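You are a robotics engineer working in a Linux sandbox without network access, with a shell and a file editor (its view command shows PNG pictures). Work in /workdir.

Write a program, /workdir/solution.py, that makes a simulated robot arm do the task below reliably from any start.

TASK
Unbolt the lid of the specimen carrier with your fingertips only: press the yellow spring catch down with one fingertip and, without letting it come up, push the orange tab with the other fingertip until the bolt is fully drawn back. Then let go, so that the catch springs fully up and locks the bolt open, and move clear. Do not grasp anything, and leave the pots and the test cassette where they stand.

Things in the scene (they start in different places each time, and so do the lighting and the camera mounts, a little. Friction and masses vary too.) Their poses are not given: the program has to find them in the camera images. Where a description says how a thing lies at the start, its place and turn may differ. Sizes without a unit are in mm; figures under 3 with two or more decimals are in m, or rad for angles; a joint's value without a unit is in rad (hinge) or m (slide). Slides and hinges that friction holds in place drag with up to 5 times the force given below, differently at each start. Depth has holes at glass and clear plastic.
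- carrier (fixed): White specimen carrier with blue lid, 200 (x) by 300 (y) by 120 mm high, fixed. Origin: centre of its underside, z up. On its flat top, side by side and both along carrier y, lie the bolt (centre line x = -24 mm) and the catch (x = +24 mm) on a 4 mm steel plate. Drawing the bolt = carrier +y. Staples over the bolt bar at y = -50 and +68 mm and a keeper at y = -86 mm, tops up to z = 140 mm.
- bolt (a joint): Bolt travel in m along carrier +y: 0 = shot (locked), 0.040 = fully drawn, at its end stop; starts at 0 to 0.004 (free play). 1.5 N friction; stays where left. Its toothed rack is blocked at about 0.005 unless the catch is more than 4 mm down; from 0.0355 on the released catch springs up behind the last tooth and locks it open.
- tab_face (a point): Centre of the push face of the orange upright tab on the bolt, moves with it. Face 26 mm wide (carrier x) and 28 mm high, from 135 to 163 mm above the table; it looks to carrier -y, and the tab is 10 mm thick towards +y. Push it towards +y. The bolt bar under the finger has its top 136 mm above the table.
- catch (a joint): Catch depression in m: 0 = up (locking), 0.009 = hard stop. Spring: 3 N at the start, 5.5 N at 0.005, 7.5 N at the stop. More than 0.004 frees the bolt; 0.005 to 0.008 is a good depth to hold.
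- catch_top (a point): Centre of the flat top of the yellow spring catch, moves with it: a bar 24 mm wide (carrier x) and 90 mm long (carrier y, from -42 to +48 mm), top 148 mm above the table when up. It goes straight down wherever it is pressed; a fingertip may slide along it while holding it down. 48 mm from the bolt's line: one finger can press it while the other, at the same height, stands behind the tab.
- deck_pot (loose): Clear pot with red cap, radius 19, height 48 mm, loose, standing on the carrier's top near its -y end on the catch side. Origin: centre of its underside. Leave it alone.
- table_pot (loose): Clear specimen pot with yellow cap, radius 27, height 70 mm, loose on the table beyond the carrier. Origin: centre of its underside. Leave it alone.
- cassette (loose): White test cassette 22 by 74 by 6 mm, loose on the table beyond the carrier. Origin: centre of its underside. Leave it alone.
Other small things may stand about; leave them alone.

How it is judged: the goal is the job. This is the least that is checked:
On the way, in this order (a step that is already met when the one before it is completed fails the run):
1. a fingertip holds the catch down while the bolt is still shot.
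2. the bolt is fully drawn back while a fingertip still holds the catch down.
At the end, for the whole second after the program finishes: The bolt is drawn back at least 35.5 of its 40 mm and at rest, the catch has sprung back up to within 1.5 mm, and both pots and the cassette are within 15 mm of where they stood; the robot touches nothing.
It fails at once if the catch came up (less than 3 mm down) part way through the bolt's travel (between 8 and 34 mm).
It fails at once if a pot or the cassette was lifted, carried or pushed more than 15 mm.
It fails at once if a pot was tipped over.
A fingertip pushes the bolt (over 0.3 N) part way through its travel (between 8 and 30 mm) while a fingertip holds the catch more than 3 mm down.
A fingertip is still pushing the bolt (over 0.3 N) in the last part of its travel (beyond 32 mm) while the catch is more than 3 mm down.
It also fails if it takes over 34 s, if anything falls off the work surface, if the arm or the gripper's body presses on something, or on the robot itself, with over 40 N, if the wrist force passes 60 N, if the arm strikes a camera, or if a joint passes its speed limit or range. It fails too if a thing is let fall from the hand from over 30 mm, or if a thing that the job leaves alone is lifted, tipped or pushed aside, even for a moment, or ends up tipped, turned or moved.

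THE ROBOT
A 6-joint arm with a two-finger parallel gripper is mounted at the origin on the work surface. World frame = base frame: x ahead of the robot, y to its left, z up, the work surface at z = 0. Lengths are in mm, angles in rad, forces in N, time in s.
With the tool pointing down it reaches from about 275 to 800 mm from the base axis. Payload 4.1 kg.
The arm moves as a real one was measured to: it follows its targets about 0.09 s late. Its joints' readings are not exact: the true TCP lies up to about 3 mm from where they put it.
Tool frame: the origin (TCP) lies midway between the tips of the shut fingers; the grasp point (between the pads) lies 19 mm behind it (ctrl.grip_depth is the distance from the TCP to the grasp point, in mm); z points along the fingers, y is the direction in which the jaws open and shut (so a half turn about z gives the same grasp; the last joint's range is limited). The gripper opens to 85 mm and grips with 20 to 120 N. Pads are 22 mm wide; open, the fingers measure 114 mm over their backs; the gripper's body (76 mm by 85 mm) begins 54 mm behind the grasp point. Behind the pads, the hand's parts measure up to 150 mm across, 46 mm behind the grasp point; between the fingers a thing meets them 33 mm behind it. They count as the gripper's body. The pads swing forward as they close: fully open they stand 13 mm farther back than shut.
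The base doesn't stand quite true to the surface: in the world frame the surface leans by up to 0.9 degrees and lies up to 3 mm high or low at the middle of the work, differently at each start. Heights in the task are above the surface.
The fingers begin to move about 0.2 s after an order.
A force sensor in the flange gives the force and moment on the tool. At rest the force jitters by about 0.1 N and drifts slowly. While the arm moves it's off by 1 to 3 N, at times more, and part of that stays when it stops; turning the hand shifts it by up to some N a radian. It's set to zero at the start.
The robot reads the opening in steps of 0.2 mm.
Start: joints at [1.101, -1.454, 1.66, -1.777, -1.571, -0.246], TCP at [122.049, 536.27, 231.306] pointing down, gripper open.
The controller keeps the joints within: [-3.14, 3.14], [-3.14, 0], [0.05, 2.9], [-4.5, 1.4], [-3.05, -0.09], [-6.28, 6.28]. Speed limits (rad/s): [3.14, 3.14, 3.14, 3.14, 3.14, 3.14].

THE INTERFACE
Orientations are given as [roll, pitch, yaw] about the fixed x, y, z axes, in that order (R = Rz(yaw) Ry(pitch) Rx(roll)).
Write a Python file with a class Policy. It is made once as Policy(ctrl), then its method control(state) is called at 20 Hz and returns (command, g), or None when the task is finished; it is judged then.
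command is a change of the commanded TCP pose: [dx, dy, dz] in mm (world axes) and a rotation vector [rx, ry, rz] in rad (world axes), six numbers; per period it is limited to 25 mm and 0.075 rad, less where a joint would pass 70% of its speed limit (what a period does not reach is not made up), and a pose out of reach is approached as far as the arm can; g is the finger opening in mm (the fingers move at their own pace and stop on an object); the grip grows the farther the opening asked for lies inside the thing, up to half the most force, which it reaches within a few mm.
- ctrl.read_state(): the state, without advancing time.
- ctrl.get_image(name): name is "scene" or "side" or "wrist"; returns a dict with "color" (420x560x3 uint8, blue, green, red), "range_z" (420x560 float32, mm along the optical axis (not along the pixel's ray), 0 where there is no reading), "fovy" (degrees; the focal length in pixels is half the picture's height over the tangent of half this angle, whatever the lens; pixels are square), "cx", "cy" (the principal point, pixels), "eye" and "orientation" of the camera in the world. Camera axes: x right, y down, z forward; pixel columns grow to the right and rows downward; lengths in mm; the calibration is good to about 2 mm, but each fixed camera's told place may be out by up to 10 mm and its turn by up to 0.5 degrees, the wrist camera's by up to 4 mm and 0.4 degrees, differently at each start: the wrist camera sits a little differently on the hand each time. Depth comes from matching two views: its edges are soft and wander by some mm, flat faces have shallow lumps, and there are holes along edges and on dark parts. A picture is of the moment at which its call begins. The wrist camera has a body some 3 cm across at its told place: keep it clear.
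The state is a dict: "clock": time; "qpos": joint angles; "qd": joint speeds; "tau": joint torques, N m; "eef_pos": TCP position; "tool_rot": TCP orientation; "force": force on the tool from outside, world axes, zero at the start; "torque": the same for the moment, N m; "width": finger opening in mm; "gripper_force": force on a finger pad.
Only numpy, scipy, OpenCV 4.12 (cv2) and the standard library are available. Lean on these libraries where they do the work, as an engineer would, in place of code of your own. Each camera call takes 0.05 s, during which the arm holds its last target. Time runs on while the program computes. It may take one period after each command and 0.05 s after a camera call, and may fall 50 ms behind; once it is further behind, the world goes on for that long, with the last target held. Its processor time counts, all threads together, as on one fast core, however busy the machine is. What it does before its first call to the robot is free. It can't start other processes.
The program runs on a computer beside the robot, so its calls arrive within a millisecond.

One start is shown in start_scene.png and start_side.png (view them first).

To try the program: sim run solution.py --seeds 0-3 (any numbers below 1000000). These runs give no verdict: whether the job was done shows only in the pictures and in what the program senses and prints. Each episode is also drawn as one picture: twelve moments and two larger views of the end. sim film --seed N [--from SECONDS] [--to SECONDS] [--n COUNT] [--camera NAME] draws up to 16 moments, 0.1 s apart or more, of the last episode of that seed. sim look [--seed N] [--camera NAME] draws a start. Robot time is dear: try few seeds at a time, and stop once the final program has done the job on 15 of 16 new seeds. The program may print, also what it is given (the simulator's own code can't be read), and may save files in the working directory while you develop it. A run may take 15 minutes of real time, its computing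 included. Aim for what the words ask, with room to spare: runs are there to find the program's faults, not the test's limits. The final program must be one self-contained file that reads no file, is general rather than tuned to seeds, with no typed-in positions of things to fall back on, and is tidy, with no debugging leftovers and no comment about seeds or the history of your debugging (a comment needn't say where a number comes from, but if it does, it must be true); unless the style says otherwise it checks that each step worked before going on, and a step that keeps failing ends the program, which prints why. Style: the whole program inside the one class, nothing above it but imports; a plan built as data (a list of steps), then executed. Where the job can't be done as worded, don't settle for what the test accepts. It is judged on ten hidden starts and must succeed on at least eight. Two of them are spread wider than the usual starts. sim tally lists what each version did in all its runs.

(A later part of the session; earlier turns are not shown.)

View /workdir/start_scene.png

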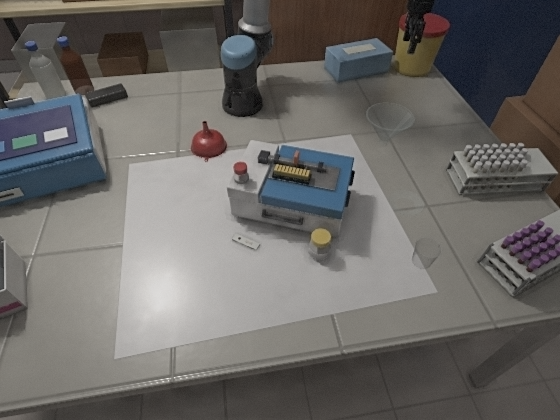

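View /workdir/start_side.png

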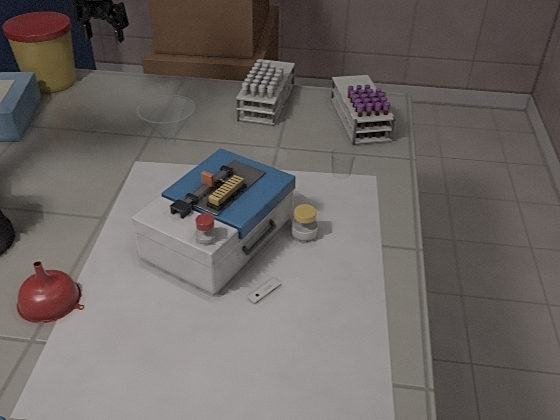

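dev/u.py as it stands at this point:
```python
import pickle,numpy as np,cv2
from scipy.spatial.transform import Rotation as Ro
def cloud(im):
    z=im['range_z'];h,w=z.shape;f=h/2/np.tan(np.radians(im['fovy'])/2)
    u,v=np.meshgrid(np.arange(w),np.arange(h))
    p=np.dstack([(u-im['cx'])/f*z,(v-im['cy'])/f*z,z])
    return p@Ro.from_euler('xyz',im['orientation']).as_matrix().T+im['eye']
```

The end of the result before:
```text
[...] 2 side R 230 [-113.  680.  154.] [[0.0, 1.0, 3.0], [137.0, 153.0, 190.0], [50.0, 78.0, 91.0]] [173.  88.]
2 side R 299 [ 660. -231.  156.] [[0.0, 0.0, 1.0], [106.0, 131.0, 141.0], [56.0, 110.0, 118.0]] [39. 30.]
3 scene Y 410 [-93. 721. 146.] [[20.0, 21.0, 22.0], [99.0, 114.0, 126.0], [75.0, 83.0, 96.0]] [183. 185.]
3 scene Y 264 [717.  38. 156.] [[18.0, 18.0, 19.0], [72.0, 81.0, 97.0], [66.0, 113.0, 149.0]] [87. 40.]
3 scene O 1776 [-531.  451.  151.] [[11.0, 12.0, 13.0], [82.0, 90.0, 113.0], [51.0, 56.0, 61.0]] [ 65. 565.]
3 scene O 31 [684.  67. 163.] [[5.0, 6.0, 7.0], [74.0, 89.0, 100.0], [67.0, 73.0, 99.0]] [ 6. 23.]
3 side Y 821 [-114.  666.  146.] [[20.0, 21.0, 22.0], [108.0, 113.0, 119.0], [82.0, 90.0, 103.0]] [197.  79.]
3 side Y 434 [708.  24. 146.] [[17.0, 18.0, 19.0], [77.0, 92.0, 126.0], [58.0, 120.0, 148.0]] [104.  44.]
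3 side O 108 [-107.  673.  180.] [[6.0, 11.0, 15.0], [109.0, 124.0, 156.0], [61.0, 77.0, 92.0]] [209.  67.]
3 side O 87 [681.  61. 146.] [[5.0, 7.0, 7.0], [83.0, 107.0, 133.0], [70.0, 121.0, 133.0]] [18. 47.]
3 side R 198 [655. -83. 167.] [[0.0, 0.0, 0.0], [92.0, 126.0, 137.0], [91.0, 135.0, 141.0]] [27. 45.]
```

```bash
cd /workdir; cat > dev/explore.py <<'E'
import pickle, glob, numpy as np, cv2
from scipy.spatial.transform import Rotation as Ro
def cloud(im):
    z=im['range_z'];h,w=z.shape;f=h/2/np.tan(np.radians(im['fovy'])/2)
    u,v=np.meshgrid(np.arange(w),np.arange(h))
    p=np.dstack([(u-im['cx'])/f*z,(v-im['cy'])/f*z,z])
    return p@Ro.from_euler('xyz',im['orientation']).as_matrix().T+im['eye']
class Policy:
    def __init__(s, ctrl): s.c=ctrl; s.g=41; s.gen=s.run(); s.log=[]; s.ims=[]
    def control(s, st):
        s.st=st
        d=next(s.gen,None)
        if d is None:
            k=len(glob.glob('/workdir/data/ex_*'))
            pickle.dump((s.log,s.ims),open(f'/workdir/data/ex_{k}.pkl','wb')); return None
        s.log.append((st,d)); return d,s.g
    def move(s,p,yaw,T):
        p0=s.st['eef_pos'].copy(); r=(Ro.from_euler('xyz',[np.pi,0,yaw])*Ro.from_euler('xyz',s.st['tool_rot']).inv()).as_rotvec()
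        n=int(T*20); u=np.linspace(0,1,n+1); u=u*u*(3-2*u)
        for du in np.diff(u): yield np.r_[(p-p0)*du,r*du]
        for _ in range(8): yield np.zeros(6)
        print('err',s.st['eef_pos']-p,s.st['force'],s.st['width'])
    def run(s):
        im=s.c.get_image('side');P=cloud(im);hsv=cv2.cvtColor(im['color'],cv2.COLOR_BGR2HSV)
        b=(im['range_z']>0)&(abs(P[...,2]-145)<25)&(hsv[...,1]>70)&(hsv[...,2]>45)&(P[...,0]>300)&(P[...,0]<850)&(abs(P[...,1])<300)
        Y=P[b&(hsv[...,0]>=13)&(hsv[...,0]<35)];O=np.median(P[b&(hsv[...,0]>=5)&(hsv[...,0]<=10)],0)
        c=np.median(Y,0);Y=Y[np.linalg.norm(Y-c,axis=1)<55];a=np.linalg.svd((Y-Y.mean(0))[:,:2],full_matrices=False)[2][0]
        x=np.array([a[1],-a[0]])
        if x@(c-O)[:2]<0:a=-a;x=-x
        yaw=np.arctan2(a[1],a[0]);print(c,O,yaw)
        p=np.r_[c[:2]-24*x-25*a,235]
        yield from s.move(p,yaw,2.8)
        s.ims.append((s.st,s.c.get_image('wrist')))
        s.ims.append((s.st,s.c.get_image('wrist')))
        p[2]=195
        yield from s.move(p,yaw,0.7)
        s.ims.append((s.st,s.c.get_image('wrist')))
E
sim run dev/explore.py --seeds 1,3,4
cat > dev/v3.py <<'E'
from u import *
rows=[]
for k in range(3):
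    log,ims=pickle.load(open(f'../data/ex_{k}.pkl','rb'));r=[]
    for st,im in ims[::2]:
        P=cloud(im)
        z=cv2.applyColorMap(np.clip((P[...,2]-110)*255/60,0,255).astype('u1'),cv2.COLORMAP_JET);z[im['range_z']==0]=0
        r+=[im['color'],z]
    rows.append(np.hstack(r))
cv2.imwrite('../m.png',np.vstack(rows))
E
cd dev; python3 v3.py
```

View /workdir/m.png

```text
seed 1: ran (5.8 s)
  peaks (forces smoothed over 0.04 s; joint_speed as a share of its limit): {'wrist_N': 0.54, 'joint_speed': 0.45}
  printed:
    [503.35173088 125.88543879 143.22470511] [477.95279729  93.46174123 146.38101959] 2.6444222297343325
    err [ 0.00405937  0.00288673 -0.00275012] [ 1.1298301  5.0284901 -0.0267689] 40.970000000000006
    err [-0.00397674 -0.00026135  0.01487622] [ 1.21080777  4.94911985 -0.40192825] 40.970000000000006
seed 3: ran (5.8 s)
  peaks (forces smoothed over 0.04 s; joint_speed as a share of its limit): {'wrist_N': 0.76, 'joint_speed': 0.36}
  printed:
    [ 632.37023051 -114.96058966  133.48847131] [ 586.91508874 -105.66445994  137.78457108] 1.4874886146342647
    err [ 0.00550603 -0.01488356  0.00170443] [ 0.09833336 -0.05032261 -0.85299893] 40.970000000000006
    err [ 0.00167811  0.01834806 -0.00567226] [-0.61527699 -0.41498263 -0.07234932] 40.970000000000006
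seed 4: ran (5.8 s)
  peaks (forces smoothed over 0.04 s; joint_speed as a share of its limit): {'wrist_N': 0.68, 'joint_speed': 0.26}
  printed:
    [707.21609717  24.03008863 146.56148865] [679.86167138  61.37764411 147.78743284] 0.7299157428294033
    err [0.00673301 0.00239706 0.01328187] [-0.18418339  2.20796882  0.06126175] 40.970000000000006
    err [-0.00122126 -0.00099185 -0.00960639] [0.01985801 1.63928567 0.63173548] 40.970000000000006
seed 1 drawn, picture: /workdir/pics/film_7_1.png
seed 3 drawn, picture: /workdir/pics/film_7_3.png
seed 4 drawn, picture: /workdir/pics/film_7_4.png
3 run
```

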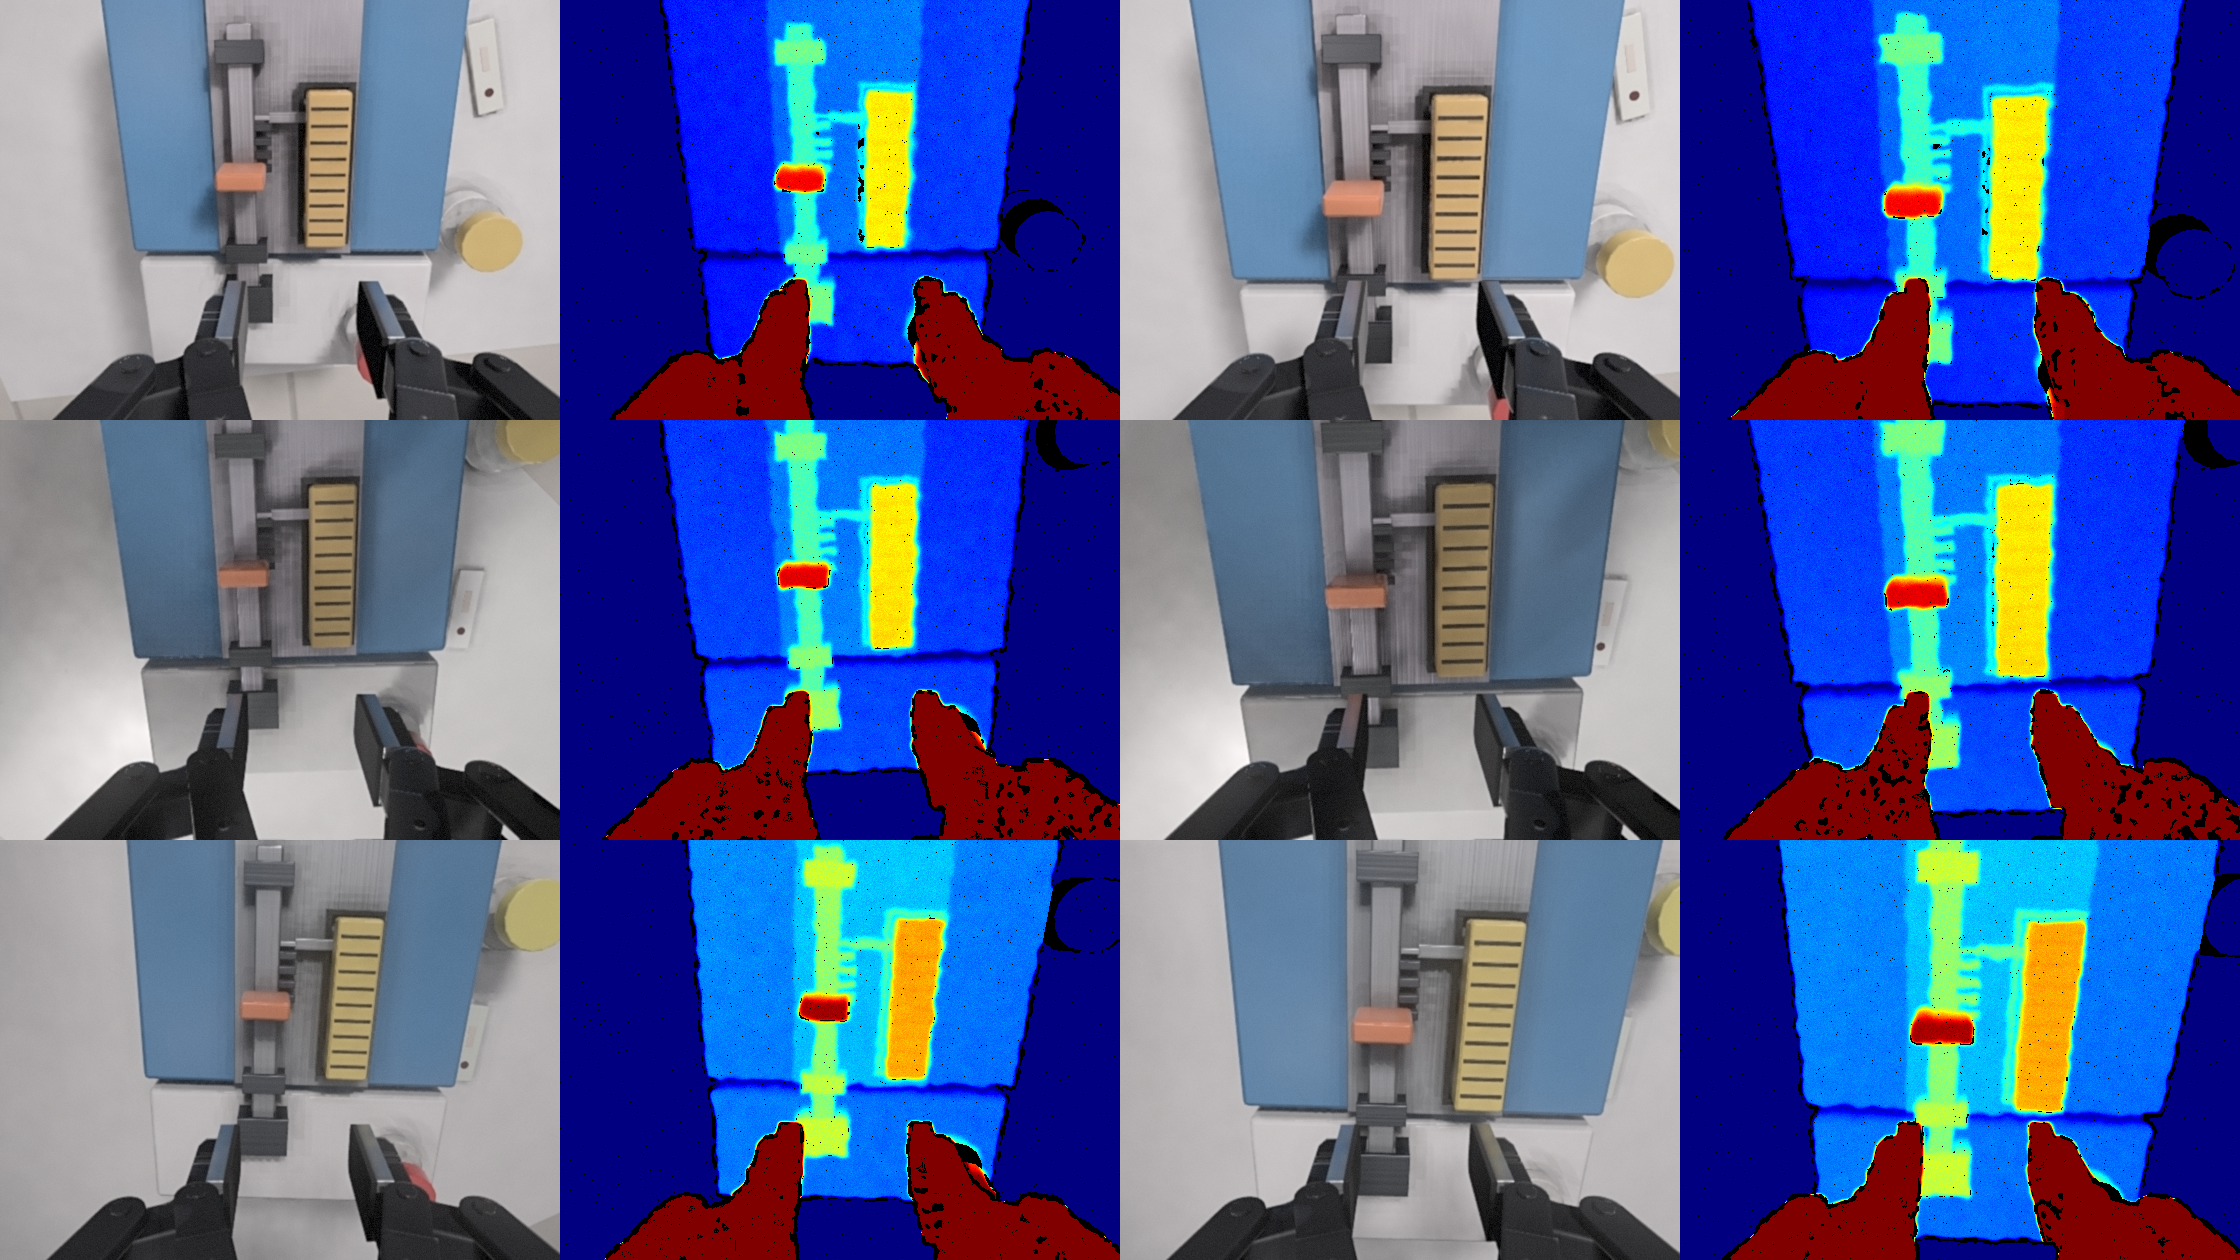

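```bash
cd /workdir/dev; cat > v4.py <<'E'
from u import *
np.set_printoptions(precision=2,suppress=True,linewidth=200)
rows=[]
for k in range(3):
    log,ims=pickle.load(open(f'../data/ex_{k}.pkl','rb'));r=[]
    for st,im in ims:
        P=cloud(im);ok=im['range_z']>0;hsv=cv2.cvtColor(im['color'],cv2.COLOR_BGR2HSV)
        blue=ok&(hsv[...,0]>95)&(hsv[...,0]<115)&(hsv[...,1]>60)&(abs(P[...,2]-120)<15)
        blue=cv2.erode(blue.astype('u1'),np.ones((5,5)))>0
        Q=P[blue];c0=Q.mean(0);co=np.linalg.lstsq(np.c_[Q[:,:2]-c0[:2],np.ones(len(Q))],Q[:,2],rcond=None)[0]
        H=P[...,2]-(P[...,:2]-c0[:2])@co[:2]-co[2]
        def big(m):
            n,l,s,_=cv2.connectedComponentsWithStats(m.astype('u1'));return l==1+np.argmax(s[1:,4])
        C=big(ok&(abs(H-28)<4));T=big(ok&(abs(H-43)<4)&(hsv[...,0]<14)&(hsv[...,1]>50)&(np.arange(420)[:,None]<260))
        rc=cv2.minAreaRect(P[C][:,:2].astype('f4'));q=P[C][:,:2]
        R=Ro.from_euler('xyz',st['tool_rot']).as_matrix()
        a=np.linalg.svd(q-q.mean(0),full_matrices=False)[2][0];a*=np.sign(a@R[:2,0]);x=np.array([a[1],-a[0]])
        B=np.c_[x,a];cc=np.percentile(q@B,[1,99],axis=0);o=cc.mean(0)-[24,3]
        print(k,'tilt',np.degrees(co[:2]),'z',co[2].round(1),'catch',np.median(H[C]).round(2),np.diff(cc,axis=0),B@o,np.arctan2(a[1],a[0]).round(4),'tab',np.median(H[T]).round(1),(np.percentile(P[T][:,:2]@B-o,[2,50,98],axis=0).T).tolist().__repr__()[:0],np.percentile(P[T][:,:2]@B-o,[2,50,98],axis=0).T.ravel(),np.median(hsv[C],0),np.median(hsv[T],0))
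        L=(P-st['eef_pos'])@R
        for sg in(-1,1):
            m=ok&(L[...,2]<10)&(L[...,2]>-25)&(L[...,1]*sg>0)&(abs(L[...,0])<25)
            w=L[m];e=w[w[:,2]>-18]
            print('     finger',np.percentile(e,[2,50,98],axis=0).T.ravel())
        if im is ims[0][1]:
            img=np.zeros((500,1000,3),'u1');m=ok&(L[...,2]<15)&(L[...,2]>-70);w=L[m]
            for (i,off) in((1,300),(0,800)):
                uu=(w[:,i]*5+off).astype(int);vv=(w[:,2]*5+400).astype(int);g=(uu>=0)&(uu<1000);img[vv[g],uu[g]]=255
                img[:,off]=(0,0,255)
            img[400]=(0,0,255);rows.append(img)
cv2.imwrite('../m.png',np.vstack(rows))
log,_=pickle.load(open('../data/ex_0.pkl','rb'))
for st,d in log[50:]: print(round(st['clock'],2),st['eef_pos'],st['force'],d[:3])
E
python3 v4.py
```

View /workdir/m.png

```text
0 tilt [0.81 0.2 ] z 120.2 catch 27.98 [[22.51 86.02]] [ 603.77 -113.68] 1.4957 tab 42.7  [-35.22 -23.7  -12.99  -2.07   3.6    7.62] [ 17. 102. 194.] [  9. 121. 201.]
     finger [-17.06   7.39  11.55 -38.48 -24.36 -19.78 -17.82 -13.06   6.32]
     finger [-20.74   6.09  11.47  20.71  23.98  60.95 -17.76 -12.4    3.94]
0 tilt [0.83 0.21] z 120.2 catch 27.99 [[22.44 85.74]] [ 603.84 -113.62] 1.4999 tab 42.7  [-35.29 -24.07 -13.14  -1.67   3.72   7.8 ] [ 17. 102. 195.] [  9. 121. 201.]
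     finger [-21.38   6.92  11.64 -50.47 -24.43 -19.83 -17.85 -12.79   7.35]
     finger [-19.95   5.81  11.16  20.94  23.56  49.91 -17.73 -12.25   4.48]
0 tilt [0.81 0.15] z 120.2 catch 28.01 [[22.63 86.23]] [ 603.81 -113.43] 1.4941 tab 42.6  [-34.85 -24.14 -12.81  -2.61   3.19   7.05] [ 17. 101. 205.] [  9. 122. 210.]
     finger [-19.64   7.42  11.47 -41.9  -24.07 -19.83 -17.68 -12.08   6.16]
     finger [-20.59   6.    11.4   20.93  23.92  50.17 -17.77 -12.36   7.  ]
1 tilt [-0.45 -0.01] z 120.8 catch 28.08 [[22.9  86.87]] [698.57  51.37] 0.7466 tab 42.9  [-35.25 -23.35 -12.72  -1.47   3.8    7.92] [ 19.  95. 147.] [  8. 117. 167.]
     finger [-17.34   7.87  11.95 -58.23 -24.82 -19.48 -17.72 -11.72   6.02]
     finger [-16.88   7.04  11.95  20.74  23.29  54.31 -17.8  -11.09   6.89]
1 tilt [-0.45 -0.  ] z 120.8 catch 28.15 [[22.73 86.6 ]] [698.3   51.43] 0.7492 tab 43.0  [-35.44 -23.62 -12.82  -1.31   4.14   8.39] [ 19.  96. 147.] [  8. 116. 166.]
     finger [-18.94   7.62  11.84 -61.12 -24.42 -19.76 -17.78 -11.44   7.09]
     finger [-18.72   7.57  11.95  20.19  22.92  58.76 -17.75 -11.38   6.48]
1 tilt [-0.43  0.02] z 120.9 catch 28.14 [[22.99 86.28]] [698.38  51.46] 0.7627 tab 42.8  [-35.25 -23.65 -12.06  -0.49   4.63   8.57] [ 19.  97. 137.] [  8. 117. 170.]
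     finger [-18.52   7.99  12.13 -51.4  -24.84 -19.54 -17.64 -10.85   6.05]
     finger [-15.93   6.97  12.06  20.77  22.76  53.09 -17.81 -10.68   7.58]
2 tilt [-0.59 -0.07] z 125.0 catch 27.96 [[22.68 85.36]] [489.89 115.55] 2.6063 tab 42.7  [-34.8  -23.84 -13.45  -4.15   1.32   5.16] [ 22.  94. 178.] [  8. 114. 177.]
     finger [-21.05   5.41  10.09 -47.34 -26.   -22.68 -17.77 -12.46   7.39]
     finger [-20.42   5.91  10.09  18.09  20.87  38.74 -17.86 -12.79   4.31]
2 tilt [-0.54 -0.1 ] z 125.0 catch 27.94 [[22.82 85.19]] [489.98 115.46] 2.6133 tab 42.7  [-35.04 -23.43 -13.19  -3.35   1.78   5.73] [ 22.  94. 178.] [  8. 114. 177.]
     finger [-21.32   5.44  10.32 -44.08 -26.15 -22.25 -17.69 -12.3    6.34]
     finger [-19.46   5.56  10.1   18.38  20.54  47.62 -17.73 -13.06   4.45]
2 tilt [-0.55 -0.1 ] z 125.0 catch 27.94 [[22.97 85.87]] [490.16 115.43] 2.6071 tab 42.5  [-35.5  -23.94 -11.81  -2.97   2.16   5.79] [ 22.  94. 189.] [  8. 116. 190.]
     finger [-20.23   5.35   9.99 -44.22 -26.16 -22.29 -17.82 -12.19   7.42]
     finger [-19.84   5.2   10.27  18.28  20.79  41.07 -17.73 -12.36   6.27]
2.55 [ 581.98 -103.87  234.78] [-0.56 -0.88 -0.22] [ 4.59 -6.4   0.04]
2.6 [ 587.67 -111.86  234.8 ] [ 0.33 -0.16 -1.33] [ 3.83 -5.34  0.03]
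2.65 [ 592.67 -118.84  234.82] [ 0.22 -0.53 -1.75] [ 3.04 -4.23  0.02]
2.7 [ 596.92 -124.76  234.85] [-0.02 -0.61 -2.04] [ 2.21 -3.08  0.02]
2.75 [ 600.39 -129.62  234.83] [ 0.27 -0.65 -1.04] [ 1.35 -1.88  0.01]
2.8 [ 603.05 -133.37  234.83] [ 0.22 -1.68 -0.81] [ 0.46 -0.64  0.  ]
2.85 [ 604.87 -135.93  234.93] [ 0.76 -0.82 -0.23] [0. 0. 0.]
2.9 [ 605.87 -137.32  234.87] [ 0.35 -0.89 -0.48] [0. 0. 0.]
2.95 [ 606.26 -137.8   234.87] [-0.19 -0.24 -0.91] [0. 0. 0.]
3.0 [ 606.36 -137.94  234.91] [-0.37 -0.36 -0.75] [0. 0. 0.]
3.05 [ 606.38 -137.92  234.96] [-0.12 -0.14 -0.77] [0. 0. 0.]
3.1 [ 606.38 -137.91  234.98] [-0.11 -0.51 -0.71] [0. 0. 0.]
3.15 [ 606.38 -137.87  234.98] [ 0.14 -0.32 -0.84] [0. 0. 0.]
3.2 [ 606.38 -137.87  235.  ] [ 0.11 -0.11 -0.78] [0. 0. 0.]
3.25 [ 606.38 -137.89  235.  ] [ 0.1  -0.05 -0.85] [-0.    0.   -0.58]
3.4 [ 606.38 -137.89  234.96] [ 0.03 -0.44 -0.75] [-0.    0.   -1.63]
3.45 [ 606.43 -137.9   234.66] [-0.23 -0.5  -0.24] [-0.    0.   -2.51]
3.5 [ 606.44 -137.92  233.57] [ 0.04 -0.66 -0.24] [-0.    0.   -3.21]
3.55 [ 606.43 -137.91  231.55] [-0.66  0.18  0.35] [-0.    0.   -3.73]
3.6 [ 606.46 -137.9   228.83] [-0.63  0.03 -0.18] [-0.    0.   -4.08]
3.65 [ 606.44 -137.9   225.43] [-0.5  -0.86 -0.03] [-0.    0.   -4.26]
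3.7 [ 606.43 -137.9   221.59] [-0.63 -0.38 -0.74] [-0.    0.   -4.26]
3.75 [ 606.43 -137.88  217.45] [-0.28  0.78 -0.28] [-0.    0.   -4.08]
3.8 [ 606.41 -137.89  213.22] [-0.01  0.3  -0.69] [-0.    0.   -3.73]
3.85 [ 606.39 -137.88  209.06] [-0.99 -0.26 -0.83] [-0.    0.   -3.21]
3.9 [ 606.37 -137.84  205.13] [-0.11 -0.22 -0.55] [-0.    0.   -2.51]
3.95 [ 606.34 -137.86  201.66] [ 0.14  0.34 -0.82] [-0.    0.   -1.63]
4.0 [ 606.33 -137.83  198.78] [ 0.34 -0.17 -0.72] [-0.    0.   -0.58]
4.05 [ 606.31 -137.83  196.68] [-0.7  -0.31 -0.85] [0. 0. 0.]
4.1 [ 606.31 -137.83  195.48] [-0.91 -0.16 -0.29] [0. 0. 0.]
4.15 [ 606.3  -137.83  195.01] [-0.45 -0.45 -0.41] [0. 0. 0.]
4.2 [ 606.34 -137.84  194.95] [-0.37 -0.43  0.01] [0. 0. 0.]
4.25 [ 606.37 -137.86  194.97] [-0.69  0.09 -0.15] [0. 0. 0.]
4.3 [ 606.37 -137.87  194.98] [-0.52 -0.12  0.15] [0. 0. 0.]
4.35 [ 606.37 -137.89  194.99] [-0.93 -0.23 -0.27] [0. 0. 0.]
4.4 [ 606.38 -137.87  195.02] [-0.54 -0.27  0.13] [0. 0. 0.]
```

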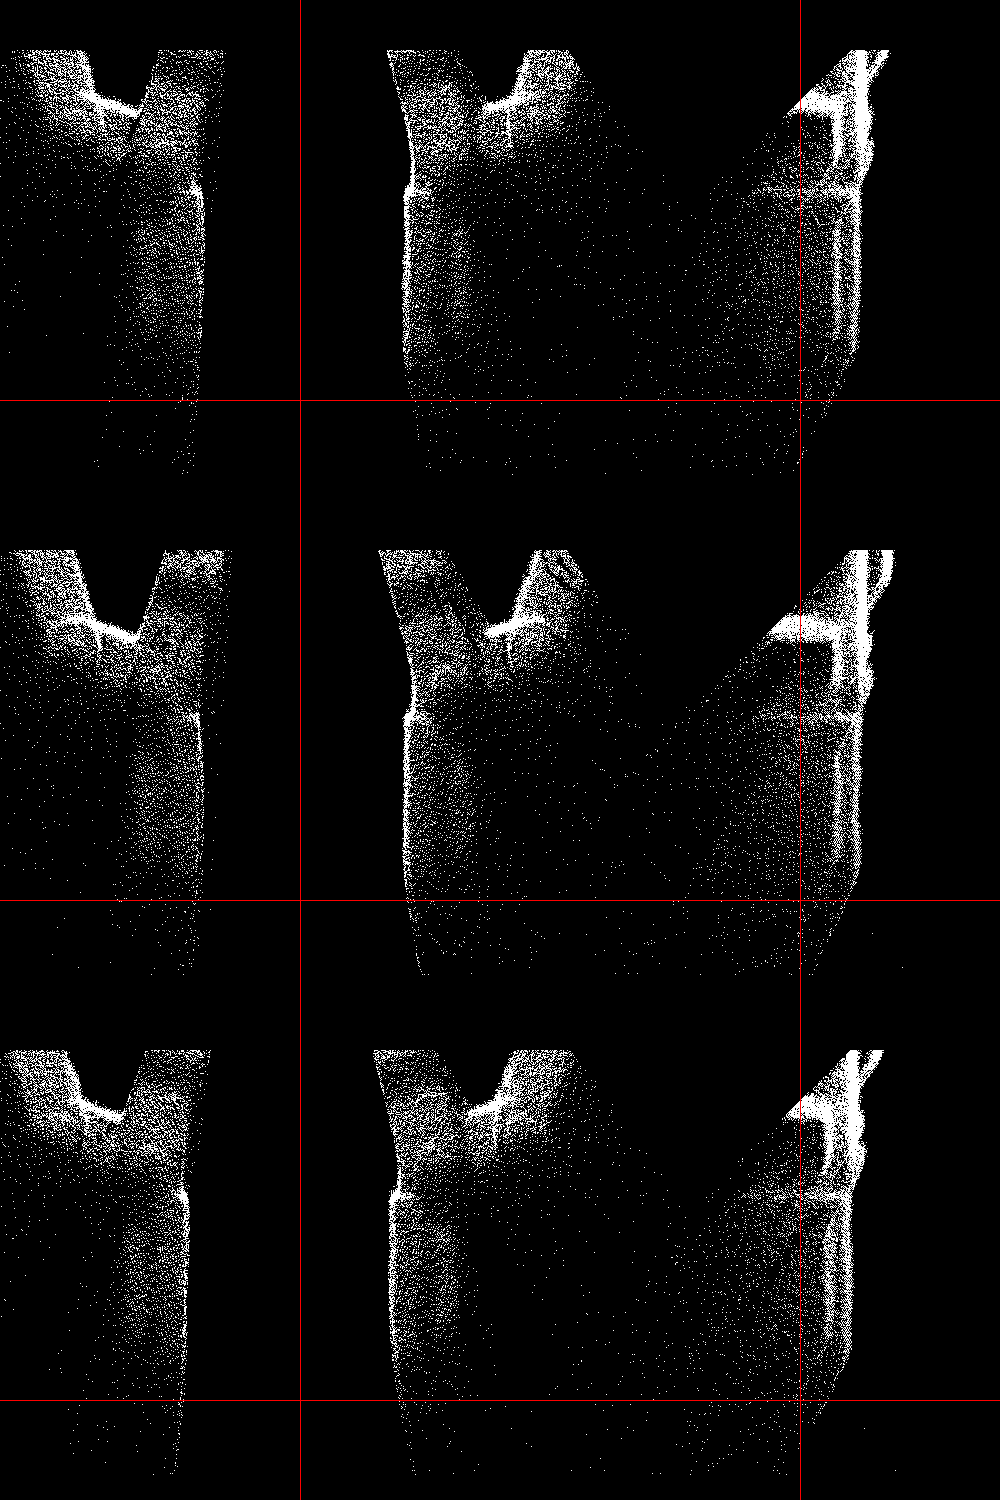

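```bash
cd /workdir; cat > solution.py <<'E'
import cv2
import numpy as np
from scipy.spatial.transform import Rotation


class Policy:
    """Unbolts the carrier: one fingertip holds the catch down, the other pushes the tab.

    Lengths are in mm, forces in N. The latch frame has the carrier's axes; its origin is
    above the carrier's origin, level with the top of the raised catch. Every step of the
    plan is a generator that yields one pose command a period and raises Failed if its
    check does not hold.
    """

    class Failed(Exception):
        """A step did not work; the message says why."""

    PERIOD = 0.05
    TRIES = 3
    LAST_RETRY_TIME = 26.0

    # The latch.
    CATCH_CENTRE = np.array([24.0, 3.0, 0.0])
    CATCH_SIZE = np.array([24.0, 90.0])
    LID_HEIGHT = 120.0
    CATCH_RISE = 28.0        # top of the catch above the lid
    TAB_RISE = 43.0          # top of the tab above the lid
    TAB_THICKNESS = 10.0
    LINE_SPACING = 48.0      # from the bolt's line to the catch's
    STROKE = 40.0
    FREE_PLAY = 4.0

    # The hand.
    OPENING = 41.0           # puts the middles of the two fingertips LINE_SPACING apart
    PAD_HALF_WIDTH = 11.0
    HAND_IN_LATCH = Rotation.from_euler("xyz", [np.pi, 0.0, np.pi / 2])

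    # The job.
    VIEW_POINT = np.array([0.0, -28.0, 80.0])
    PRESS_Y = -24.0          # midway between the rear staple and the shot bolt's tab
    HOVER = 10.0
    HOLD_DEPTH = 6.5
    TOUCH_FORCE = 2.2
    STOP_FORCE = 7.0         # rise over the sliding force that marks the end stop
    FORCE_LIMIT = 30.0

    def __init__(self, ctrl):
        self.ctrl = ctrl
        self.state = None
        self.target = None       # commanded TCP position
        self.attitude = None     # commanded TCP orientation
        self.origin = None       # latch frame in the world
        self.axes = None
        self.tab_y = None        # push face of the tab, latch frame
        self.zero = np.zeros(3)  # force reading of the free hand
        self.commands = self.execute(self.build_plan())

    def control(self, state):
        self.state = state
        if self.target is None:
            self.take_measured_pose()
        command = next(self.commands, None)
        return None if command is None else (command, self.OPENING)

    # ------------------------------------------------------------------ plan

    def build_plan(self):
        """Each step names the step to go back to if it fails."""
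        return [
            {"name": "find carrier", "run": self.find_carrier, "retry": "find carrier"},
            {"name": "go to view", "run": self.go_to_view, "retry": "go to view"},
            {"name": "measure latch", "run": self.measure_latch, "retry": "go to view"},
            {"name": "hover", "run": self.hover, "retry": "go to view"},
            {"name": "press catch", "run": self.press_catch, "retry": "go to view"},
            {"name": "draw bolt", "run": self.draw_bolt, "retry": "draw bolt"},
            {"name": "let go", "run": self.let_go, "retry": "let go"},
            {"name": "check lock", "run": self.check_lock, "retry": "check lock"},
        ]

    def execute(self, plan):
        names = [step["name"] for step in plan]
        failures = dict.fromkeys(names, 0)
        index = 0
        while index < len(plan):
            step = plan[index]
            try:
                yield from step["run"]()
                index += 1
            except self.Failed as reason:
                print(f"{step['name']}: {reason}")
                failures[step["name"]] += 1
                if failures[step["name"]] >= self.TRIES or self.state["clock"] > self.LAST_RETRY_TIME:
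                    print(f"Giving up: '{step['name']}' keeps failing ({reason}).")
                    yield from self.rise()
                    return
                index = names.index(step["retry"])

    def require(self, condition, reason):
        if not condition:
            raise self.Failed(reason)

    # ----------------------------------------------------------------- steps

    def find_carrier(self):
        """Rough latch frame from the fixed cameras."""
        sightings = []
        for camera in ("scene", "side"):
            sightings += self.sight_latch(self.ctrl.get_image(camera))
            yield from self.wait(self.PERIOD)
        self.require(sightings, "no yellow bar with an orange tab beside it on a blue lid")
        _, centre, along = max(sightings, key=lambda sighting: sighting[0])
        self.set_frame(centre, along, np.array([0.0, 0.0, 1.0]))

    def go_to_view(self):
        yield from self.rise()
        yield from self.move_to(self.VIEW_POINT, speed=280.0)
        self.require(abs(self.state["width"] - self.OPENING) < 2.0, "the fingers are not at their opening")

    def measure_latch(self):
        """Exact latch frame and tab position from the wrist camera."""
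        yield from self.wait(self.PERIOD)
        self.tab_y, rise = self.read_latch()
        self.require(abs(rise - self.CATCH_RISE) < 2.0, "the catch does not stand at its height")

    def hover(self):
        """Line up above the latch, then lower the fingers over the catch and behind the tab."""
        yield from self.move_to([0.0, self.PRESS_Y, 40.0], speed=80.0, settle=0.0)
        yield from self.move_to([0.0, self.PRESS_Y, self.HOVER], speed=50.0)
        yield from self.tare()

    def press_catch(self):
        """Feel for the top of the catch, then sink it to the holding depth."""
        trace = []
        while self.force()[2] < 11:
            self.require(self.position()[2] > -16, "the catch was not felt")
            yield self.nudge([0.0, 0.0, -0.4])
        z = self.position()[2]
        yield from self.wait(0.5)
        yield from self.move_to([0.0, self.PRESS_Y, z + 2.7], speed=10.0)
        yield from self.wait(0.5)

    def draw_bolt(self):
        end = self.tab_y - self.PAD_HALF_WIDTH + self.STROKE
        while self.force()[1] > -22 and self.position()[1] < end + 4:
            yield self.nudge([0.0, 0.75 if self.position()[1] < end - 9 else 0.25, 0.0])
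        yield from self.wait(0.4)

    def let_go(self):
        """Unload the tab, lift straight off the catch and withdraw."""
        yield from self.move_to(self.to_latch(self.target) + [0.0, -2.5, 0.0], speed=10.0, settle=0.0)
        yield from self.move_to(self.to_latch(self.target) + [0.0, 0.0, 12.0], speed=20.0, settle=0.0)
        yield from self.go_to_view()

    def check_lock(self):
        yield from self.wait(self.PERIOD)
        tab_y, rise = self.read_latch()
        print(f"Bolt drawn {tab_y - self.tab_y:.1f} mm, catch {self.CATCH_RISE - rise:.1f} mm down.", tab_y, self.tab_y)

    # ---------------------------------------------------------------- motion

    def to_world(self, point):
        return self.origin + self.axes.apply(point)

    def to_latch(self, point):
        return self.axes.inv().apply(point - self.origin)

    def position(self):
        return self.to_latch(self.state["eef_pos"])

    def force(self):
        return self.axes.inv().apply(self.state["force"] - self.zero)

    def take_measured_pose(self):
        self.target = np.array(self.state["eef_pos"], float)
        self.attitude = Rotation.from_euler("xyz", self.state["tool_rot"])

    def command(self, target, attitude):
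        change = np.r_[target - self.target, (attitude * self.attitude.inv()).as_rotvec()]
        self.target, self.attitude = target, attitude
        return change

    def nudge(self, offset):
        return self.command(self.target + self.axes.apply(offset), self.attitude)

    def wait(self, seconds):
        for _ in range(round(seconds / self.PERIOD)):
            yield np.zeros(6)

    def tare(self):
        readings = []
        for _ in range(5):
            yield np.zeros(6)
            readings.append(self.state["force"])
        self.zero = np.mean(readings, axis=0)

    def glide(self, goal, attitude, speed):
        """Smooth move that swings round the base, so a long one keeps its distance from it."""
        def cylindrical(p):
            return np.array([np.hypot(p[0], p[1]), np.arctan2(p[1], p[0]), p[2]])

        start, end, first = cylindrical(self.target), cylindrical(goal), self.attitude
        turn = (attitude * first.inv()).as_rotvec()
        wrist_turn = np.linalg.norm(turn - [0.0, 0.0, end[1] - start[1]])
        seconds = max(np.linalg.norm(goal - self.target) / speed, np.linalg.norm(turn) / 0.8, wrist_turn / 1.0, 0.2)
        for u in np.linspace(0.0, 1.0, int(np.ceil(seconds / self.PERIOD)) + 1)[1:]:
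            share = u * u * (3.0 - 2.0 * u)
            radius, bearing, height = start + share * (end - start)
            point = np.array([radius * np.cos(bearing), radius * np.sin(bearing), height])
            yield self.command(point, Rotation.from_rotvec(share * turn) * first)

    def move_to(self, point, speed, settle=0.3):
        """Move to a point of the latch frame with the jaws across the latch."""
        goal = self.to_world(point)
        yield from self.glide(goal, self.axes * self.HAND_IN_LATCH, speed)
        if settle:
            yield from self.wait(settle)
            miss = np.linalg.norm(self.state["eef_pos"] - goal)
            if miss > 2.0:
                self.take_measured_pose()
                raise self.Failed(f"the arm stopped {miss:.0f} mm from its goal")

    def rise(self):
        """Go straight up until the fingertips are well above the tab and the deck pot."""
        if self.origin is not None:
            lift = self.origin[2] + 45.0 - self.target[2]
            if lift > 0.0:
                yield from self.glide(self.target + [0.0, 0.0, lift], self.attitude, 70.0)

    # ------------------------------------------------------------ perception

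    def set_frame(self, catch_centre, along, up):
        across = np.cross(along, up)
        across /= np.linalg.norm(across)
        self.axes = Rotation.from_matrix(np.column_stack([across, np.cross(up, across), up]))
        self.origin = catch_centre - self.axes.apply(self.CATCH_CENTRE)

    @staticmethod
    def point_cloud(image):
        """World position of every pixel, and which pixels have a depth reading."""
        depth = image["range_z"]
        rows, columns = depth.shape
        focal = rows / 2 / np.tan(np.radians(image["fovy"]) / 2)
        x = (np.arange(columns, dtype=np.float32) - np.float32(image["cx"])) / np.float32(focal)
        y = (np.arange(rows, dtype=np.float32) - np.float32(image["cy"])) / np.float32(focal)
        pose = np.c_[Rotation.from_euler("xyz", image["orientation"]).as_matrix(), image["eye"]]
        return cv2.transform(cv2.merge([depth * x, depth * y[:, None], depth]), pose), depth > 0

    @staticmethod
    def colour_masks(image, neutral):
        """Yellow, orange and blue pixels, white-balanced on the pixels marked neutral."""
        grey = np.median(image["color"][::4, ::4][neutral[::4, ::4]], axis=0)
        hsv = cv2.cvtColor(cv2.transform(image["color"], np.diag(grey.mean() / grey)), cv2.COLOR_BGR2HSV)
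        return [cv2.inRange(hsv, (low, 50, 30), (high, 255, 255)) > 0 for low, high in ((15, 35), (4, 13), (92, 118))]

    @staticmethod
    def blobs(points, mask, least, bridge):
        """The point sets of a mask's connected parts, largest first; gaps up to `bridge` pixels are joined."""
        _, labels = cv2.connectedComponents(cv2.dilate(mask.astype(np.uint8), np.ones((bridge + 1, bridge + 1))))
        labels, points = labels[mask], points[mask]
        counts = np.bincount(labels)
        return [points[labels == i].astype(float) for i in np.argsort(-counts) if counts[i] >= least]

    @staticmethod
    def fit_bar(points, trim):
        """Centre, long direction and (width, length) of a level bar, less `trim` percent at each edge."""
        x, y = np.linalg.eigh(np.cov(points[:, :2].T))[1][:, 1]
        basis = np.array([[y, x], [-x, y]])
        low, high = np.percentile(points[:, :2] @ basis, [trim, 100 - trim], axis=0)
        centre = np.r_[basis @ (low + high) / 2, np.median(points[:, 2])]
        return centre, np.array([x, y, 0.0]), high - low

    def sight_latch(self, image):
        """(score, catch centre, drawing direction) of whatever looks like the latch to a fixed camera."""
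        points, valid = self.point_cloud(image)
        height = points[..., 2] - self.LID_HEIGHT
        valid &= np.hypot(points[..., 0], points[..., 1]) < 950.0
        yellow, orange, blue = self.colour_masks(image, valid & (np.abs(points[..., 2]) < 25.0))
        raised = valid & (height > -5.0) & (height < self.TAB_RISE + 20.0)
        lid = points[blue & valid & (np.abs(height) < 25.0)]
        tabs = [np.median(tab, axis=0) for tab in self.blobs(points, orange & raised, 8, 1)]
        sightings = []
        for bar in self.blobs(points, yellow & raised, 40, 2):
            centre, along, (width, length) = self.fit_bar(bar, 3)
            lid_nearby = lid[np.linalg.norm(lid[:, :2] - centre[:2], axis=1) < 130.0]
            if not (55.0 < length < 115.0 and width < 0.6 * length and len(lid_nearby) > len(bar)):
                continue
            centre[2] = np.median(lid_nearby[:, 2]) + self.CATCH_RISE
            for tab in tabs:
                side = np.cross(along, tab - centre)[2]
                error = np.hypot(abs(side) - self.LINE_SPACING, along @ (tab - centre) / 2)
                if error < 22.0:
                    sightings.append((-error - abs(length - self.CATCH_SIZE[1]), centre, along * np.sign(side)))
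        return sightings

    def camera_error(self, points, valid):
        """How far the wrist camera sees the finger pads from where they are, across the tool's axis."""
        hand = Rotation.from_euler("xyz", self.state["tool_rot"])
        near = points[valid & (np.abs(points[..., 2] - self.state["eef_pos"][2] - 24.0) < 12.0)]
        local = hand.inv().apply(near - self.state["eef_pos"])
        local = local[(np.abs(local[:, 0] - self.PAD_HALF_WIDTH) < 8.0) & (np.abs(local[:, 1]) < 40.0)]
        pads = [local[local[:, 1] < 0.0], local[local[:, 1] > 0.0]]
        if min(len(pad) for pad in pads) < 100:
            return np.zeros(3)
        front = np.mean([np.percentile(pad[:, 0], 85) for pad in pads])
        middle = np.mean([np.median(pad[pad[:, 0] > front - 2.0, 1]) for pad in pads])
        return hand.apply(np.clip([front - self.PAD_HALF_WIDTH, middle, 0.0], -5.0, 5.0))

    def read_latch(self):
        """Refit the latch frame to a wrist picture; returns the tab's face y and the catch's rise."""
        image = self.ctrl.get_image("wrist")
        points, valid = self.point_cloud(image)
        points -= self.camera_error(points, valid).astype(np.float32)
        to_latch = self.axes.inv().as_matrix()
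        local = cv2.transform(points, np.c_[to_latch, -to_latch @ self.origin])
        hsv = cv2.cvtColor(image["color"], cv2.COLOR_BGR2HSV)

        blue = cv2.erode(cv2.inRange(hsv, (90, 40, 25), (120, 255, 255)), np.ones((7, 7))) > 0
        lid = local[blue & valid & (np.abs(local[..., 2] + self.CATCH_RISE) < 20.0)][::10].astype(float)
        self.require(len(lid) > 300, "the lid is not in view")
        for tolerance in (3.0, 1.5, 1.5):
            design = np.c_[lid[:, :2], np.ones(len(lid))]
            plane = np.linalg.lstsq(design, lid[:, 2], rcond=None)[0]
            lid = lid[np.abs(design @ plane - lid[:, 2]) < tolerance]
        local[..., 2] -= local[..., 0] * plane[0] + local[..., 1] * plane[1] + plane[2]

        near = valid & (np.abs(local[..., 0]) < 70.0) & (np.abs(local[..., 1] - 10.0) < 85.0)
        bars = self.blobs(local, near & (np.abs(local[..., 2] - self.CATCH_RISE) < 5.0), 1500, 0)
        self.require(bars, "the catch is not in view")
        centre, along, size = self.fit_bar(bars[0], 0.5)
        along *= np.sign(along[1])
        tabs = [self.fit_bar(top, 2)[0] for top in self.blobs(local, near & (np.abs(local[..., 2] - self.TAB_RISE) < 3.0), 200, 0)]
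        tabs = [tab - centre for tab in tabs if abs(np.cross(along, tab - centre)[2] - self.LINE_SPACING) < 6.0]

        rise = centre[2]
        centre[2] = plane @ [centre[0], centre[1], 1.0] + self.CATCH_RISE
        up = np.array([-plane[0], -plane[1], 1.0])
        self.set_frame(self.to_world(centre), self.axes.apply(along), self.axes.apply(up / np.linalg.norm(up)))
        self.require(np.all(np.abs(size - self.CATCH_SIZE) < 7.0), f"the catch measures {size.round()} mm")
        self.require(tabs, "the tab is not in view")
        return self.CATCH_CENTRE[1] + along @ tabs[0] - self.TAB_THICKNESS / 2, rise
E
cat > dev/wrap.txt <<'E'


import pickle, time
_Base = Policy
class _Ctrl:
    def __init__(s, c, ims): s.c = c; s.ims = ims; s.p = None
    def get_image(s, n):
        im = s.c.get_image(n); s.ims.append((n, s.p.state, im)); return im
class Policy(_Base):
    def __init__(s, ctrl):
        s.ims = []; s.log = []; c = _Ctrl(ctrl, s.ims); c.p = s
        super().__init__(c)
    def execute(s, plan):
        def tag(step):
            f = step['run']
            def g():
                s.name = step['name']; yield from f()
            return dict(step, run=g)
        return super().execute([tag(x) for x in plan])
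    def control(s, st):
        r = super().control(st)
        if s.origin is not None:
            s.log.append((st['clock'], s.name, s.position(), s.to_latch(s.target), s.force(), st['width'], st['torque']))
        if r is None:
            fn = f"/workdir/data/run_{s.ims[0][2]['eye'][0]:.2f}.pkl"; print(fn, s.origin.round(1), s.axes.as_euler('xyz', degrees=True).round(1))
            pickle.dump((s.log, s.ims), open(fn, 'wb'))
        return r
E
cat > dev/off.py <<'E'
import sys,pickle,glob,time,numpy as np
sys.path.insert(0,'/workdir');from solution import Policy
np.set_printoptions(precision=2,suppress=True,linewidth=200)
p=Policy(None)
for k in range(4):
    d=pickle.load(open(f'/workdir/data/start_{k}.pkl','rb'))
    for n in('scene','side'):
        t=time.process_time();s=p.sight_latch(d[n]);print(k,n,s,round(time.process_time()-t,3))
for k in range(3):
    log,ims=pickle.load(open(f'/workdir/data/ex_{k}.pkl','rb'))
    for st,im in ims:
        class C: get_image=staticmethod(lambda n:im)
        p.ctrl=C;p.state=st;p.take_measured_pose();p.axes=p.attitude*p.HAND_IN_LATCH.inv();p.origin=np.r_[st['eef_pos'][:2],148]+p.axes.apply([0,25,0])
        t=time.process_time();r=p.read_latch();t=time.process_time()-t
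        print(k,np.array(r),p.origin,p.axes.as_euler('xyz',degrees=True),p.attitude.inv().apply(p.camera_error(*p.point_cloud(im))),round(t,3))
E
python3 dev/off.py
```

```text
0 scene [(np.float64(-7.39792937343471), array([506.53, 138.53, 146.85]), array([-0.87,  0.5 ,  0.  ]))] 0.047
0 side [(np.float64(-11.58987336966172), array([501.53, 134.83, 144.93]), array([-0.85,  0.53,  0.  ]))] 0.029
1 scene [(np.float64(-18.08560191158758), array([523.37,  34.15, 145.76]), array([0.19, 0.98, 0.  ]))] 0.029
1 side [(np.float64(-9.500987860358832), array([545.51,  35.6 , 143.3 ]), array([0.17, 0.98, 0.  ]))] 0.018
2 scene [(np.float64(-15.553790213392226), array([ 618.26, -112.22,  140.79]), array([0.15, 0.99, 0.  ]))] 0.023
2 side [(np.float64(-6.476946115795733), array([ 630.79, -106.64,  138.4 ]), array([0.07, 1.  , 0.  ]))] 0.007
3 scene [(np.float64(-20.841328443392207), array([711.25,  39.97, 157.47]), array([0.71, 0.71, 0.  ]))] 0.009
3 side [(np.float64(-14.556996389294898), array([708.32,  34.18, 150.42]), array([0.66, 0.75, 0.  ]))] 0.008
0 [-1.8  27.91] [ 603.49 -114.34  148.12] [ 0.21 -0.81 -4.3 ] [0.41 0.46 0.  ] 0.012
0 [-1.75 27.89] [ 603.4  -114.27  148.13] [ 0.16 -0.81 -4.12] [0.4  0.53 0.  ] 0.009
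0 [-2.03 27.98] [ 603.4  -114.28  148.13] [ 0.18 -0.8  -4.38] [0.35 0.51 0.  ] 0.01
1 [-1.34 28.  ] [697.84  51.   148.99] [ -0.43   0.29 -47.19] [0.48 0.43 0.  ] 0.01
1 [-0.95 28.07] [697.41  51.06 148.97] [ -0.45   0.3  -47.14] [0.5  0.48 0.  ] 0.009
1 [-0.41 28.02] [697.61  51.16 149.14] [ -0.45   0.29 -46.29] [0.36 0.49 0.  ] 0.01
2 [-3.67 27.93] [490.4  117.95 152.84] [ 0.43  0.39 59.33] [-1.23 -2.25  0.  ] 0.01
2 [-3.36 27.91] [490.39 118.   152.87] [ 0.39  0.36 59.73] [-1.18 -2.25 -0.  ] 0.009
2 [-2.99 27.92] [490.51 117.93 152.82] [ 0.41  0.37 59.44] [-1.31 -2.15 -0.  ] 0.01
```

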